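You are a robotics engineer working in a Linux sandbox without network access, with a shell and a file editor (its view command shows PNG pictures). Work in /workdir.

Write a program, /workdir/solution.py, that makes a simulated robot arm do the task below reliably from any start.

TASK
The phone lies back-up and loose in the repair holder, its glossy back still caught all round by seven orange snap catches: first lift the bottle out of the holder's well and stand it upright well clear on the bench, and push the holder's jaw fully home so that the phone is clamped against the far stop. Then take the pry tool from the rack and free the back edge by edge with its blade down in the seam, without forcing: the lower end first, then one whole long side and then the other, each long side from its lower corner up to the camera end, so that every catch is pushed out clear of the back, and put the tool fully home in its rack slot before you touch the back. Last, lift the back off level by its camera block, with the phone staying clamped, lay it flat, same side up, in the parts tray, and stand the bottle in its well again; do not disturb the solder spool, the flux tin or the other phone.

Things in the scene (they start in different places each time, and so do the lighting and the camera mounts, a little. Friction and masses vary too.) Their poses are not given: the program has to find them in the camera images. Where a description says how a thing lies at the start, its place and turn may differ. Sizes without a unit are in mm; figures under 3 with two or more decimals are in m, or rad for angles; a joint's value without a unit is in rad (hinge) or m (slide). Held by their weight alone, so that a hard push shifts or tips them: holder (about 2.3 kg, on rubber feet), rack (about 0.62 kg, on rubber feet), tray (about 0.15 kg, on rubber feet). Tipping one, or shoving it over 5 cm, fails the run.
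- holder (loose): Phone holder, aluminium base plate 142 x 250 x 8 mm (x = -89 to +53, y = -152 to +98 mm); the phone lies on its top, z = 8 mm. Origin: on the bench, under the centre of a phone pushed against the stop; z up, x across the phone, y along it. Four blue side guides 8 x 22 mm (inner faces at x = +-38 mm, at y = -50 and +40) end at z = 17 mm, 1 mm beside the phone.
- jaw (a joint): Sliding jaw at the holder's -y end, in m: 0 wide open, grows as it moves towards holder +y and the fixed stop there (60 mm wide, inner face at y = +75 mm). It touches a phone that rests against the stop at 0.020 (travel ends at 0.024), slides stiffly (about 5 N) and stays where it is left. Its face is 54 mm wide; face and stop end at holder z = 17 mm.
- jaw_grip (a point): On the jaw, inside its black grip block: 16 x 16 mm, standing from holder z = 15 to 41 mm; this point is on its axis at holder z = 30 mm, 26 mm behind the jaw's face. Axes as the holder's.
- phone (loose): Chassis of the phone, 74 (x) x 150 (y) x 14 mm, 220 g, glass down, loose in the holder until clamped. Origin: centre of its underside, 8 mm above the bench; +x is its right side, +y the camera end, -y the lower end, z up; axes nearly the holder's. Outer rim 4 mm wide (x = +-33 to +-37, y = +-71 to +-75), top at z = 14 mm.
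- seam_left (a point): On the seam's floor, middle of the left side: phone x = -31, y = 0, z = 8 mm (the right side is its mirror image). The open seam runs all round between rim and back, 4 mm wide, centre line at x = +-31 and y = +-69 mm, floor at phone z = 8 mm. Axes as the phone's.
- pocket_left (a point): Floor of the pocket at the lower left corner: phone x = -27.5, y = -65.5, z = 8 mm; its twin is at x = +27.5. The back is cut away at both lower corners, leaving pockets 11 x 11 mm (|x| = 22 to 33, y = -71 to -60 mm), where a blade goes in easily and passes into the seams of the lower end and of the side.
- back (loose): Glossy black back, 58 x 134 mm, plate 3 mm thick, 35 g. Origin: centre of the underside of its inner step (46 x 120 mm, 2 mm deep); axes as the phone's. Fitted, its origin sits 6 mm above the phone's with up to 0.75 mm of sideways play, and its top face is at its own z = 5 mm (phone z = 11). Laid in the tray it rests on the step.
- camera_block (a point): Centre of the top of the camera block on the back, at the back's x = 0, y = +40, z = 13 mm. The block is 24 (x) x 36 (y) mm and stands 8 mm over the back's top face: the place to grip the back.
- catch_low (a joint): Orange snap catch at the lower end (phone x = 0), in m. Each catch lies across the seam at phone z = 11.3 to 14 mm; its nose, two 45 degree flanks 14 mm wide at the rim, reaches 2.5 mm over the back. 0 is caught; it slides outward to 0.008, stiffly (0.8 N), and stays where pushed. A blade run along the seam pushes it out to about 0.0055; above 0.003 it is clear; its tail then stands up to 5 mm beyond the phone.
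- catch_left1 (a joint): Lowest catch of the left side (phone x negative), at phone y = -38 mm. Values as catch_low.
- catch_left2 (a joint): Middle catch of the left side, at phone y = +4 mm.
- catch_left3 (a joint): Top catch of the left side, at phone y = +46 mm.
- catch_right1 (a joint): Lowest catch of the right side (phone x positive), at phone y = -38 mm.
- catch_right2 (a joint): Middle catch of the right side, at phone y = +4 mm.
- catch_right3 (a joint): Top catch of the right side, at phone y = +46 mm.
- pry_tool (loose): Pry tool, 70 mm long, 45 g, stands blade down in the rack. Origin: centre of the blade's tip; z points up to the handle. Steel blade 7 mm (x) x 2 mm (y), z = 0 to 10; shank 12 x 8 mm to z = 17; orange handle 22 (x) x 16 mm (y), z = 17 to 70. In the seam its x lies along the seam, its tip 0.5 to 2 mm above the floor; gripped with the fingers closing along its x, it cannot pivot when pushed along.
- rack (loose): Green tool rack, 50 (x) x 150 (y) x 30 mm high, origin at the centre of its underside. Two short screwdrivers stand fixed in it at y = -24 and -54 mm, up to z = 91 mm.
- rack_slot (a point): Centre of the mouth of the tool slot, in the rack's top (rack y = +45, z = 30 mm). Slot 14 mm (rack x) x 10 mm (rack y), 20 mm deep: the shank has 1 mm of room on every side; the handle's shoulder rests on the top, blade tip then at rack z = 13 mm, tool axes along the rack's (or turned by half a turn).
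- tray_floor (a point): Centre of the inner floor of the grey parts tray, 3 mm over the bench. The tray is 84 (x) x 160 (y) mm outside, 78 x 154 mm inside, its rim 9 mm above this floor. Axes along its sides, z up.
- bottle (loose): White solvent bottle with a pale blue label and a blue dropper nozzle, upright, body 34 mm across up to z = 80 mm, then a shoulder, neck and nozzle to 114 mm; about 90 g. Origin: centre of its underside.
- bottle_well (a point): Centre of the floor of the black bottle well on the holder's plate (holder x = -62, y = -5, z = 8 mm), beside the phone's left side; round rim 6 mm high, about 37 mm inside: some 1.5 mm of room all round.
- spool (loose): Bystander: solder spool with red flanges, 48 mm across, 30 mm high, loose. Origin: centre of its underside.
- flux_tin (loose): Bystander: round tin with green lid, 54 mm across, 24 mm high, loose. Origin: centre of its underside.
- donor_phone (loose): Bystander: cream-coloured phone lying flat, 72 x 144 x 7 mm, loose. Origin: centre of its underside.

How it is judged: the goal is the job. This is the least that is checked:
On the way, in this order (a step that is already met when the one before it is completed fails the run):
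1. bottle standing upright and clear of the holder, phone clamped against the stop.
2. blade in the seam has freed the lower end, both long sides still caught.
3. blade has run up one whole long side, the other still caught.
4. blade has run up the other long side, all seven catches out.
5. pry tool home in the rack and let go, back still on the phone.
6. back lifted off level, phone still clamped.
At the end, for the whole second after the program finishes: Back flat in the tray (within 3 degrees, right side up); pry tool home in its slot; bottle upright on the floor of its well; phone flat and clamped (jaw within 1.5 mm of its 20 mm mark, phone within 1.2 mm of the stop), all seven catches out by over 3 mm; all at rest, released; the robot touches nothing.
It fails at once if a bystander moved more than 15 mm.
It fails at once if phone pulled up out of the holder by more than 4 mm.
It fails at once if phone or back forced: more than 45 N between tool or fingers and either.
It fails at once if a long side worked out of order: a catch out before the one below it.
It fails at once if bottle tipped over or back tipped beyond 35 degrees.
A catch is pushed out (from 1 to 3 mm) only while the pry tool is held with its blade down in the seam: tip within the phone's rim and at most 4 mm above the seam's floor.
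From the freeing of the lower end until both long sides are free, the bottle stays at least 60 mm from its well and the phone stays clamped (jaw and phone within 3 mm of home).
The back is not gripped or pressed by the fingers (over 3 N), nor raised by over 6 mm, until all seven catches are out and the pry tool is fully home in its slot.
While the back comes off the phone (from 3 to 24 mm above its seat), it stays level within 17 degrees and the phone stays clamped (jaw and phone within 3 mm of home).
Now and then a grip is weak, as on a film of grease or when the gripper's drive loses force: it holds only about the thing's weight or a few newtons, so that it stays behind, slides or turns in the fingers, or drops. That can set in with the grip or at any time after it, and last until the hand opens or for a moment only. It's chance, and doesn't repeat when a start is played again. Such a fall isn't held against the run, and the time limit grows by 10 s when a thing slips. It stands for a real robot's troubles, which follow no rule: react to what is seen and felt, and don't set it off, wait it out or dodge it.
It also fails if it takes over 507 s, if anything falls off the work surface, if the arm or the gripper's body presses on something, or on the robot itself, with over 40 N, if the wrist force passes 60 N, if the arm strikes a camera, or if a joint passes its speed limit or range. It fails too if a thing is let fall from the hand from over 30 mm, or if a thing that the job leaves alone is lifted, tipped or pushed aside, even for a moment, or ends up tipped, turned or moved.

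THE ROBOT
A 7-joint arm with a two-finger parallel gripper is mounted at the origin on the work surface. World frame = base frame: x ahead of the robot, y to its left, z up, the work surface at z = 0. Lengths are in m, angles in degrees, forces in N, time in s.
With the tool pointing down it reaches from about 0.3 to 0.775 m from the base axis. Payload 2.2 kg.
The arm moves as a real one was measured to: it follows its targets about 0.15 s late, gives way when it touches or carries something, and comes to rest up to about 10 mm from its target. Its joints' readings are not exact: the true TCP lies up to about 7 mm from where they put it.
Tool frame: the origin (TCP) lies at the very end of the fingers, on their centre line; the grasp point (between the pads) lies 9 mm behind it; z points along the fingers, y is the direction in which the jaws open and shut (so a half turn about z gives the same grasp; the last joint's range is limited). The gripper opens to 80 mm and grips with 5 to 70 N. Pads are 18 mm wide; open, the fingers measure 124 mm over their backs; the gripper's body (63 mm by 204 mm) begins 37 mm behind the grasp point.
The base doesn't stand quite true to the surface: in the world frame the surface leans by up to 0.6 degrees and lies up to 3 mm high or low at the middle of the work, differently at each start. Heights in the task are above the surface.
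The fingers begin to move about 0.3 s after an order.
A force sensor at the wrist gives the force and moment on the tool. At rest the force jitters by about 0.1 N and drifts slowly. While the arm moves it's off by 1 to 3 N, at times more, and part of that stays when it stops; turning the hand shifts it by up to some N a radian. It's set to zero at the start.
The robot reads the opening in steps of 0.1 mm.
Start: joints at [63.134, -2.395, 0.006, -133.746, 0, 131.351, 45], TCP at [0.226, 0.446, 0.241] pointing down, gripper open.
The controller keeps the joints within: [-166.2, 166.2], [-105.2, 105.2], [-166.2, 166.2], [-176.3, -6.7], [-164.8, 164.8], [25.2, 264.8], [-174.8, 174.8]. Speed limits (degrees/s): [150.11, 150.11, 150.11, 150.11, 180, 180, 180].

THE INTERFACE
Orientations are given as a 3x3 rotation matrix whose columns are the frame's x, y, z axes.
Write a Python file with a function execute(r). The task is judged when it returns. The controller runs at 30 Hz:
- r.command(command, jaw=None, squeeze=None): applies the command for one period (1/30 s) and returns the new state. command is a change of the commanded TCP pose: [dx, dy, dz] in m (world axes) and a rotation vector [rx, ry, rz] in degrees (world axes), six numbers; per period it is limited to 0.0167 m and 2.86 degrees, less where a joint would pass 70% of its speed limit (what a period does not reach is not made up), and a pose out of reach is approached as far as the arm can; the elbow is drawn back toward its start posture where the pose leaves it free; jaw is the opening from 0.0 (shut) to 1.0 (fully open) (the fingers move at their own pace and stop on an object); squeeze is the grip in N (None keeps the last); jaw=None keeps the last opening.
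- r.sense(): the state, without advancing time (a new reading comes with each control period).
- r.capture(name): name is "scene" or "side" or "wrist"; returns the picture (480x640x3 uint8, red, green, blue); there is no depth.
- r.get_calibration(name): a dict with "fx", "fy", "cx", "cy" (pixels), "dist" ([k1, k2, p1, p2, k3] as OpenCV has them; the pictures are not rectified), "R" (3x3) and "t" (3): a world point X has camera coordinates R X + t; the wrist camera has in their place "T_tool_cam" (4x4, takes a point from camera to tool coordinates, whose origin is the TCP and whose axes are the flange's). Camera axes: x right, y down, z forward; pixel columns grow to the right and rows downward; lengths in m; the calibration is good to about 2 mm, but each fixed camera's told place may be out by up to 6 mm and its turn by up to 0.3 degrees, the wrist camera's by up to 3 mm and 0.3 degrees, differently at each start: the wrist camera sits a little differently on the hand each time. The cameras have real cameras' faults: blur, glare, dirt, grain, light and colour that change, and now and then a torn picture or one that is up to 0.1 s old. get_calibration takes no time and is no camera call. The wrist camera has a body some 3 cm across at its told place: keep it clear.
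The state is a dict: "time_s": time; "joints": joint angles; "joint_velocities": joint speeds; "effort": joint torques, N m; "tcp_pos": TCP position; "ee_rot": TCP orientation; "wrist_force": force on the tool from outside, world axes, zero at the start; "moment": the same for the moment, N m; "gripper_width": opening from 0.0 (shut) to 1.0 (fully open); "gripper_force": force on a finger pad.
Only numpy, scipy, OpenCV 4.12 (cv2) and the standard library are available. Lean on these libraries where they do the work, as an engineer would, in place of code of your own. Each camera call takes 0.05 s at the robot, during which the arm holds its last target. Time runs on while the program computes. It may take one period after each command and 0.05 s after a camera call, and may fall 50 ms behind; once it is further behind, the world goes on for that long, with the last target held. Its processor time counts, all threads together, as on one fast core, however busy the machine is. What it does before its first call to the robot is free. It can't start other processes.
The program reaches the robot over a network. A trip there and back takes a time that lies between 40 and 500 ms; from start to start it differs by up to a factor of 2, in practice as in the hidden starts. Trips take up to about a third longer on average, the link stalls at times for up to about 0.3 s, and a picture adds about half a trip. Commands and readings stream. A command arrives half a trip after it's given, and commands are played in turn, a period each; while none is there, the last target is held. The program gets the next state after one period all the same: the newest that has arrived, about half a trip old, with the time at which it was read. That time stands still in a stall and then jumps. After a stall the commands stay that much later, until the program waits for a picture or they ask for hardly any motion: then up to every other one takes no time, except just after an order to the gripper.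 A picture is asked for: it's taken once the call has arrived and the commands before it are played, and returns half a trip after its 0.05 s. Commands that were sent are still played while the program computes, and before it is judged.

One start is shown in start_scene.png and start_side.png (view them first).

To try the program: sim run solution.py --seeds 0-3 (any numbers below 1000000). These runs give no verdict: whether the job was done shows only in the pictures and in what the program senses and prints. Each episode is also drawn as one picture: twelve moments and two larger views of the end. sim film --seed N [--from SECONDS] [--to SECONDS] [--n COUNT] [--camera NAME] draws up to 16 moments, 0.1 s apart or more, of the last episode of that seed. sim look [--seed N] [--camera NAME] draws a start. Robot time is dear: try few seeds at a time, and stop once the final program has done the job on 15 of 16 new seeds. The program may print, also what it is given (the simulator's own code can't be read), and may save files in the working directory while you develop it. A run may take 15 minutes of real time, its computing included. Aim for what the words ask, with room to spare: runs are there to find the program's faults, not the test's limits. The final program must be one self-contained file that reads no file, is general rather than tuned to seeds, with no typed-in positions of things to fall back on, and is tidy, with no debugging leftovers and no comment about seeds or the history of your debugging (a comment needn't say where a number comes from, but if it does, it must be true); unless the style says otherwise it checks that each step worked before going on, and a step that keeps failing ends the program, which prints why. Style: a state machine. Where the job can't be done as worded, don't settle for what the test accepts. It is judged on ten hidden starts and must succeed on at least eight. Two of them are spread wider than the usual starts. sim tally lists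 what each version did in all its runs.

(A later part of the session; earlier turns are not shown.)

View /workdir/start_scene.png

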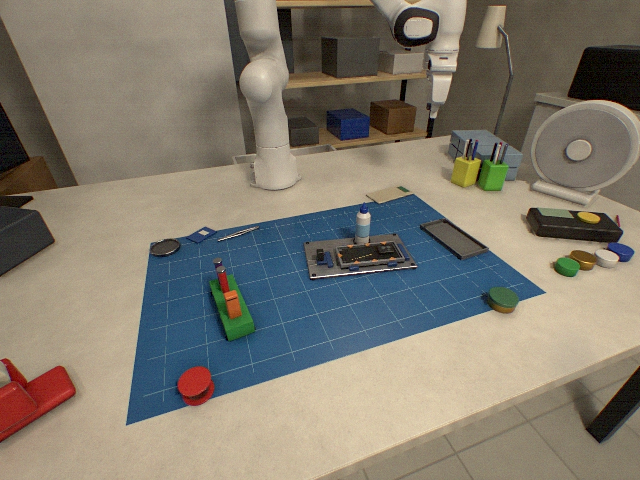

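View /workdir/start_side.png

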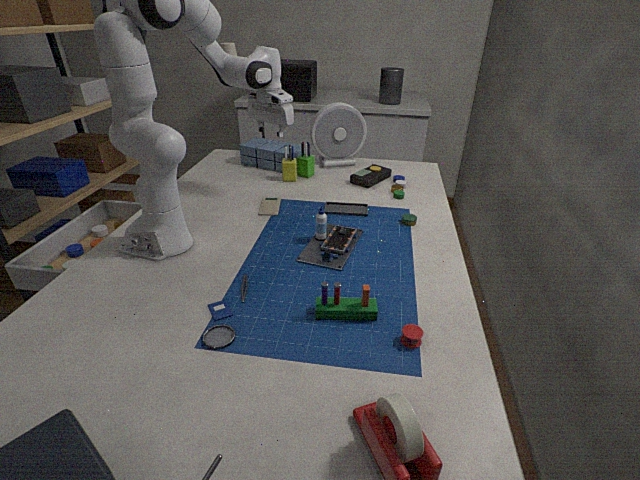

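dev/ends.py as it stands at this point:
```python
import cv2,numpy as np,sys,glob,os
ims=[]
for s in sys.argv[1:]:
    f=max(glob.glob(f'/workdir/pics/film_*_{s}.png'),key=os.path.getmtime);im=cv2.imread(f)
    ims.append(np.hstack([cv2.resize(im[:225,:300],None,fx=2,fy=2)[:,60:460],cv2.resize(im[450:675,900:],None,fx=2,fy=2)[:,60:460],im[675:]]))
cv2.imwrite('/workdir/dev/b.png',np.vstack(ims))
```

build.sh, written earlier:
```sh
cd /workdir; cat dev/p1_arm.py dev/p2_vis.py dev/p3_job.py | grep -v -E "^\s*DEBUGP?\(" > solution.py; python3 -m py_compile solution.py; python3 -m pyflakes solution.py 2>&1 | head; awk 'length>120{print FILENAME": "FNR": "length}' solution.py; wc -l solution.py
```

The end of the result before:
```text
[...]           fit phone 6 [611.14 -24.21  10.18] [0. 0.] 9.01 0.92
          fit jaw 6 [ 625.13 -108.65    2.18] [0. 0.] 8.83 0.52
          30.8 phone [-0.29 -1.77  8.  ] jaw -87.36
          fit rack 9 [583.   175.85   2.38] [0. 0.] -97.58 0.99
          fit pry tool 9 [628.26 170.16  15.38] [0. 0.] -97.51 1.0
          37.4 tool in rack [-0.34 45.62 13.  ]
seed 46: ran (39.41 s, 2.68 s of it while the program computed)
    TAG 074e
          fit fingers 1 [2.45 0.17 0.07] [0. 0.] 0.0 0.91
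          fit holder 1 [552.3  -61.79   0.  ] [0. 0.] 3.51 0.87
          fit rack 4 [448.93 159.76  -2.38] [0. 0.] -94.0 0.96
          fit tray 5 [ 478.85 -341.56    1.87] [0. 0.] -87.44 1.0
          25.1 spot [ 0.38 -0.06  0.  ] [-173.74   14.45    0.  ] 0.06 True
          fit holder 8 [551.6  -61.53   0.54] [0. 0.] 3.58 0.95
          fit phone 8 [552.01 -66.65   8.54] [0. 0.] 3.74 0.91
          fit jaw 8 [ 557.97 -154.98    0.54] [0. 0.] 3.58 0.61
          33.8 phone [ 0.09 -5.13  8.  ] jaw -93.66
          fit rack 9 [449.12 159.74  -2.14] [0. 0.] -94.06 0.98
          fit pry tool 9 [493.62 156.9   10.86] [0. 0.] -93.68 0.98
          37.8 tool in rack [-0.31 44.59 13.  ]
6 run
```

```bash
cd /workdir; bash dev/build.sh; md5sum solution.py; sim run solution.py --seeds 50-53 > dev/f3.txt 2>&1; grep -v -E "s  [a-z_]+$|printed|drawn" dev/f3.txt; python3 dev/ends.py 50 51 52 53
```

View /workdir/dev/b.png

```text
1352 solution.py
8b39f27eaad6581151af80cf671eaa70  solution.py
seed 50: ran (315.54 s, 3.45 s of it while the program computed)
  peaks (forces smoothed over 0.04 s; joint_speed as a share of its limit): {'wrist_N': 10.1, 'joint_speed': 0.34}
              low catches stand out by [5.8] mm
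              right catches stand out by [5.8 5.8 6. ] mm
              left catches stand out by [5.5 5.8 5.8] mm
    Done.
seed 51: ran (353.99 s, 3.42 s of it while the program computed)
  peaks (forces smoothed over 0.04 s; joint_speed as a share of its limit): {'wrist_N': 10.06, 'joint_speed': 0.36}
      94.5 s  take_tool failed: the grip went weak
     110.0 s  take_tool failed: the grip went weak
              low catches stand out by [6.2] mm
              right catches stand out by [6.  5.8 5.8] mm
              left catches stand out by [6.  5.5 4.5] mm
    Done.
seed 52: ran (288.92 s, 3.44 s of it while the program computed)
  peaks (forces smoothed over 0.04 s; joint_speed as a share of its limit): {'wrist_N': 10.1, 'joint_speed': 0.4}
              low catches stand out by [5.8] mm
              right catches stand out by [5.5 5.  5.2] mm
              left catches stand out by [6.  5.8 5.5] mm
    Done.
seed 53: ran (292.67 s, 3.72 s of it while the program computed)
  peaks (forces smoothed over 0.04 s; joint_speed as a share of its limit): {'wrist_N': 9.02, 'joint_speed': 0.35}
              low catches stand out by [5.8] mm
              right catches stand out by [5.5 5.  5.5] mm
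              left catches stand out by [5.5 5.8 5.8] mm
     258.7 s  lift_bottle failed: the grip went weak
    Done.
4 run
```

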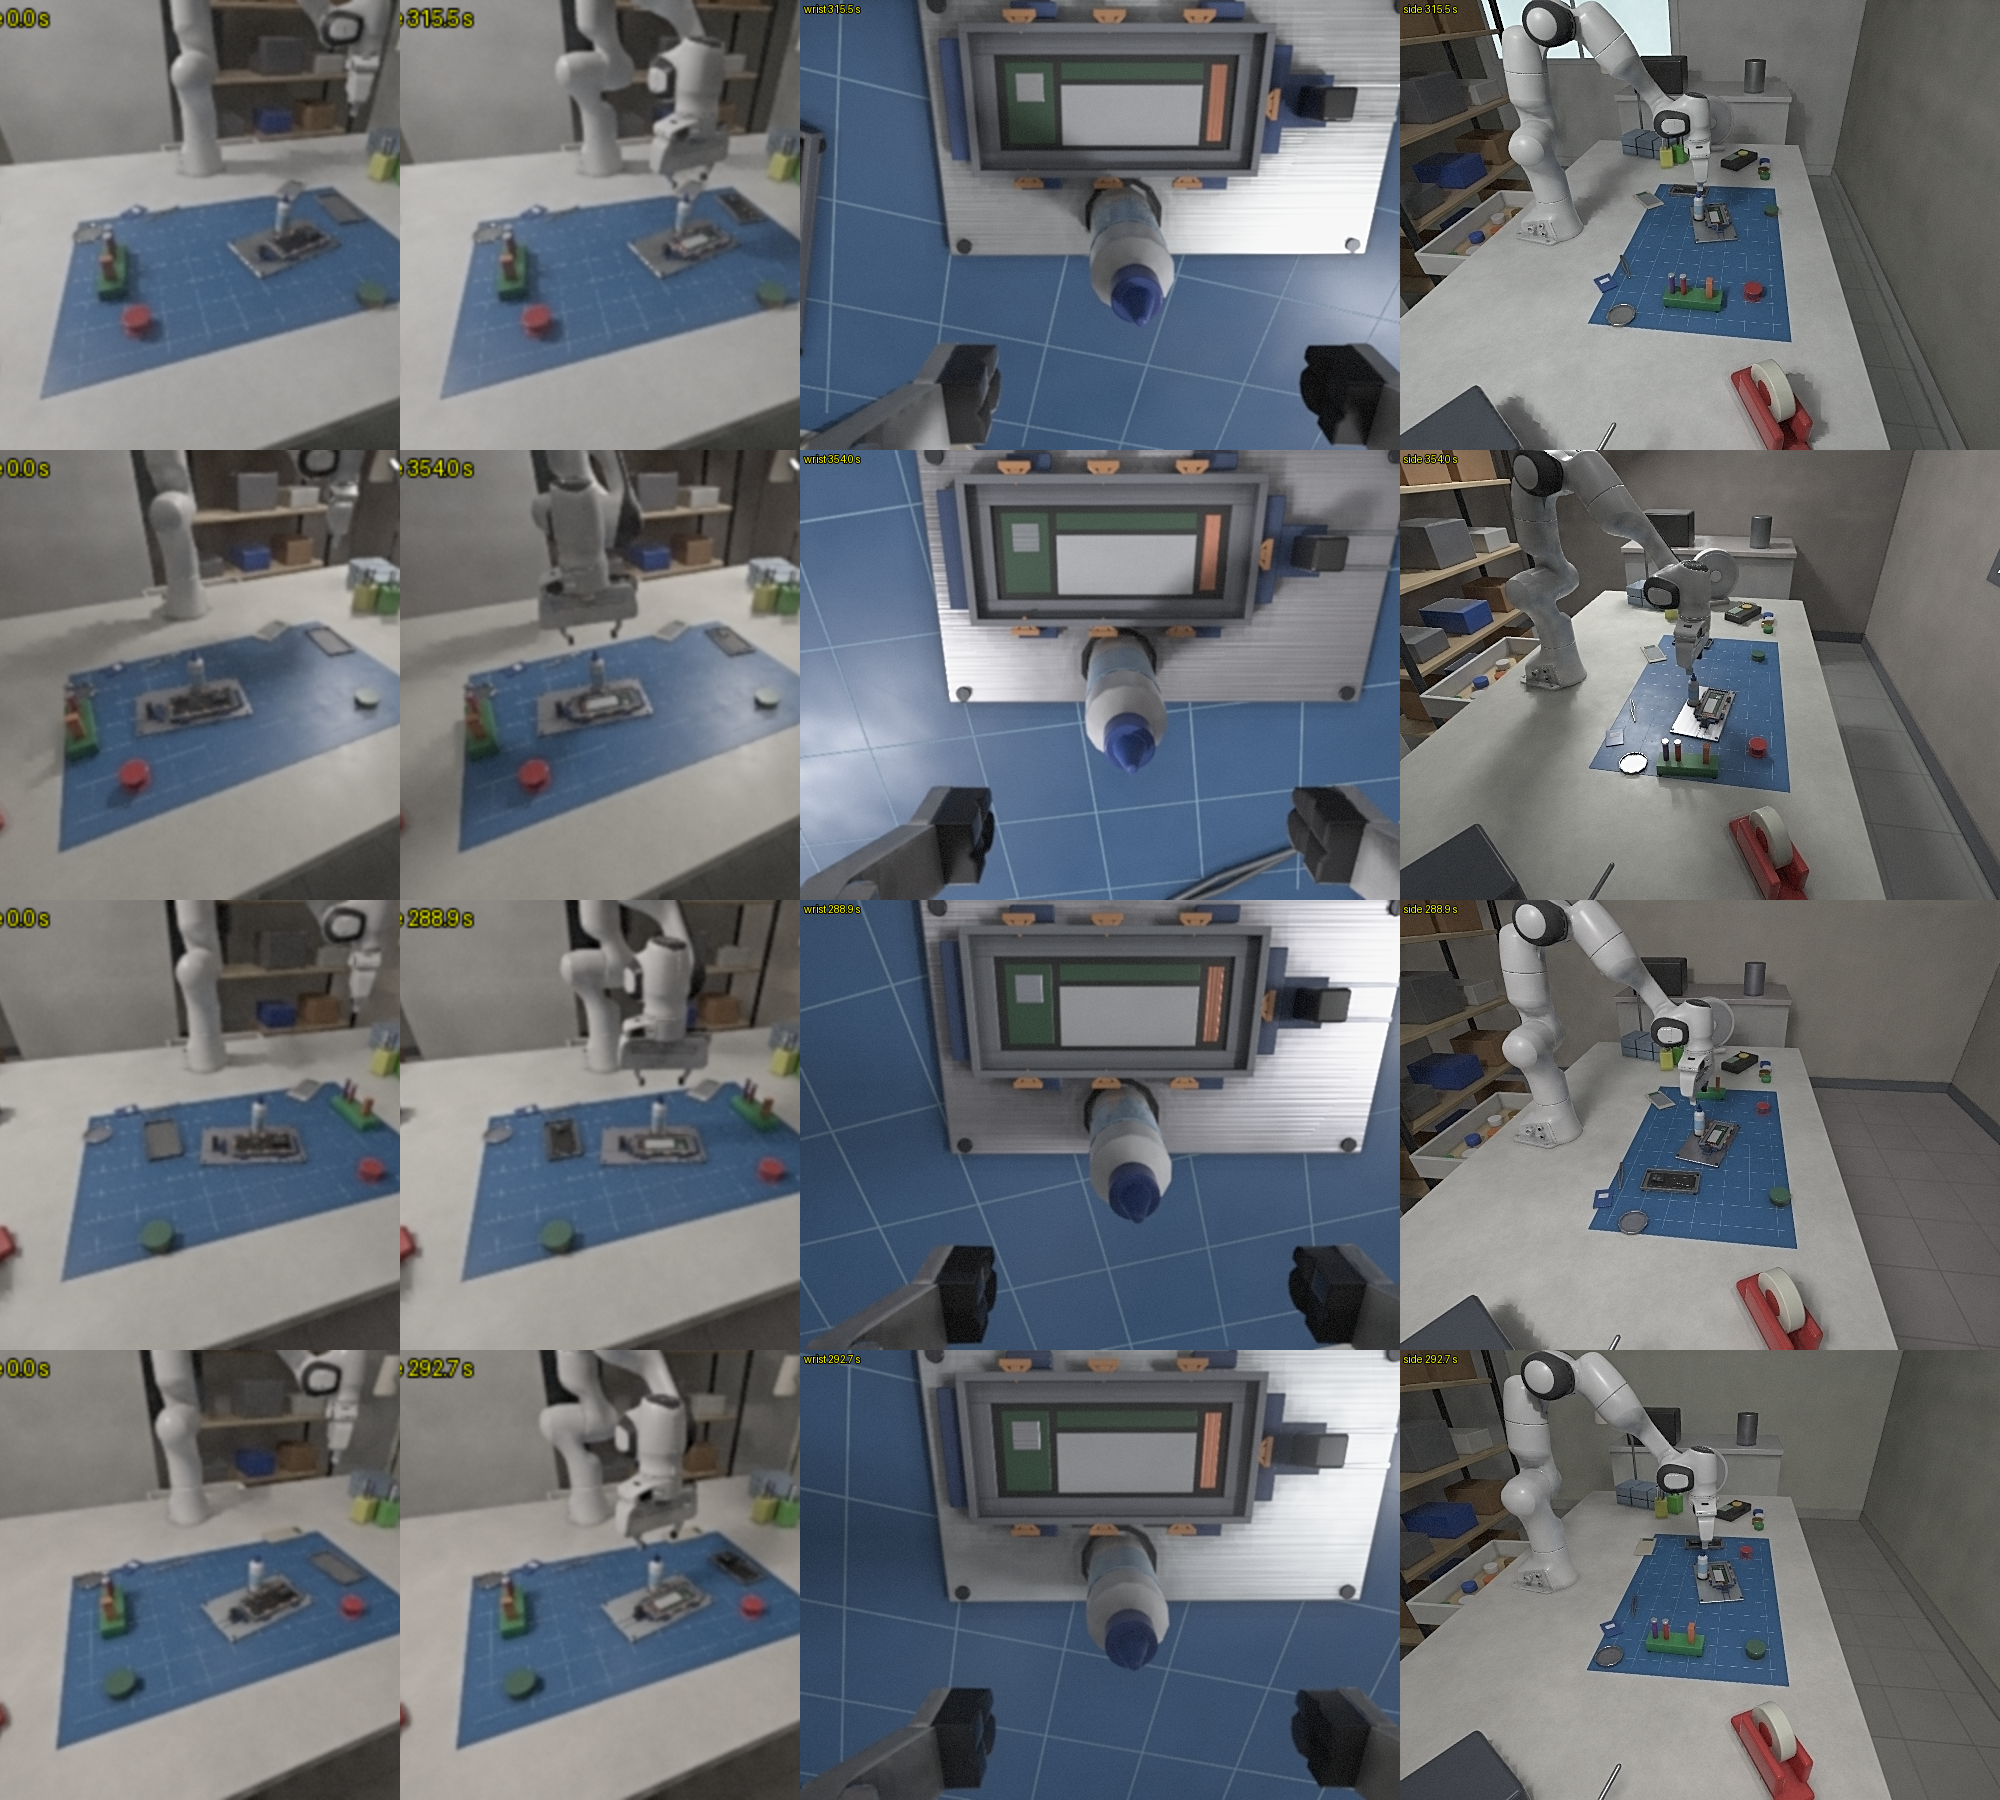

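```bash
cd /workdir; sim run solution.py --seeds 54-57 > dev/f4.txt 2>&1; grep -v -E "s  [a-z_]+$|printed|drawn" dev/f4.txt; python3 dev/ends.py 54 55 56 57
```

View /workdir/dev/b.png

```text
seed 54: ran (316.94 s, 3.29 s of it while the program computed)
  peaks (forces smoothed over 0.04 s; joint_speed as a share of its limit): {'wrist_N': 10.81, 'joint_speed': 0.37}
              low catches stand out by [5.8] mm
              right catches stand out by [5.8 5.8 5.8] mm
              left catches stand out by [5.8 5.5 5.2] mm
    Done.
seed 55: ran (306.04 s, 3.41 s of it while the program computed)
  peaks (forces smoothed over 0.04 s; joint_speed as a share of its limit): {'wrist_N': 9.69, 'joint_speed': 0.34}
              low catches stand out by [5.5] mm
              right catches stand out by [5.5 5.2 5. ] mm
              left catches stand out by [6.  5.5 4.8] mm
    Done.
seed 56: ran (359.0 s, 3.82 s of it while the program computed)
  peaks (forces smoothed over 0.04 s; joint_speed as a share of its limit): {'wrist_N': 9.81, 'joint_speed': 0.41}
      40.4 s  lift_bottle failed: the grip went weak
      57.4 s  lift_bottle failed: the grip went weak
              low catches stand out by [5.8] mm
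              right catches stand out by [5.8 5.8 6. ] mm
              left catches stand out by [6.  5.5 4.5] mm
     285.3 s  lift_back failed: the grip went weak
    Done.
seed 57: ran (314.84 s, 3.33 s of it while the program computed)
  peaks (forces smoothed over 0.04 s; joint_speed as a share of its limit): {'wrist_N': 9.65, 'joint_speed': 0.43}
              low catches stand out by [5.8] mm
              right catches stand out by [6.  5.8 6. ] mm
              left catches stand out by [6.  5.8 4.8] mm
    Done.
4 run
```

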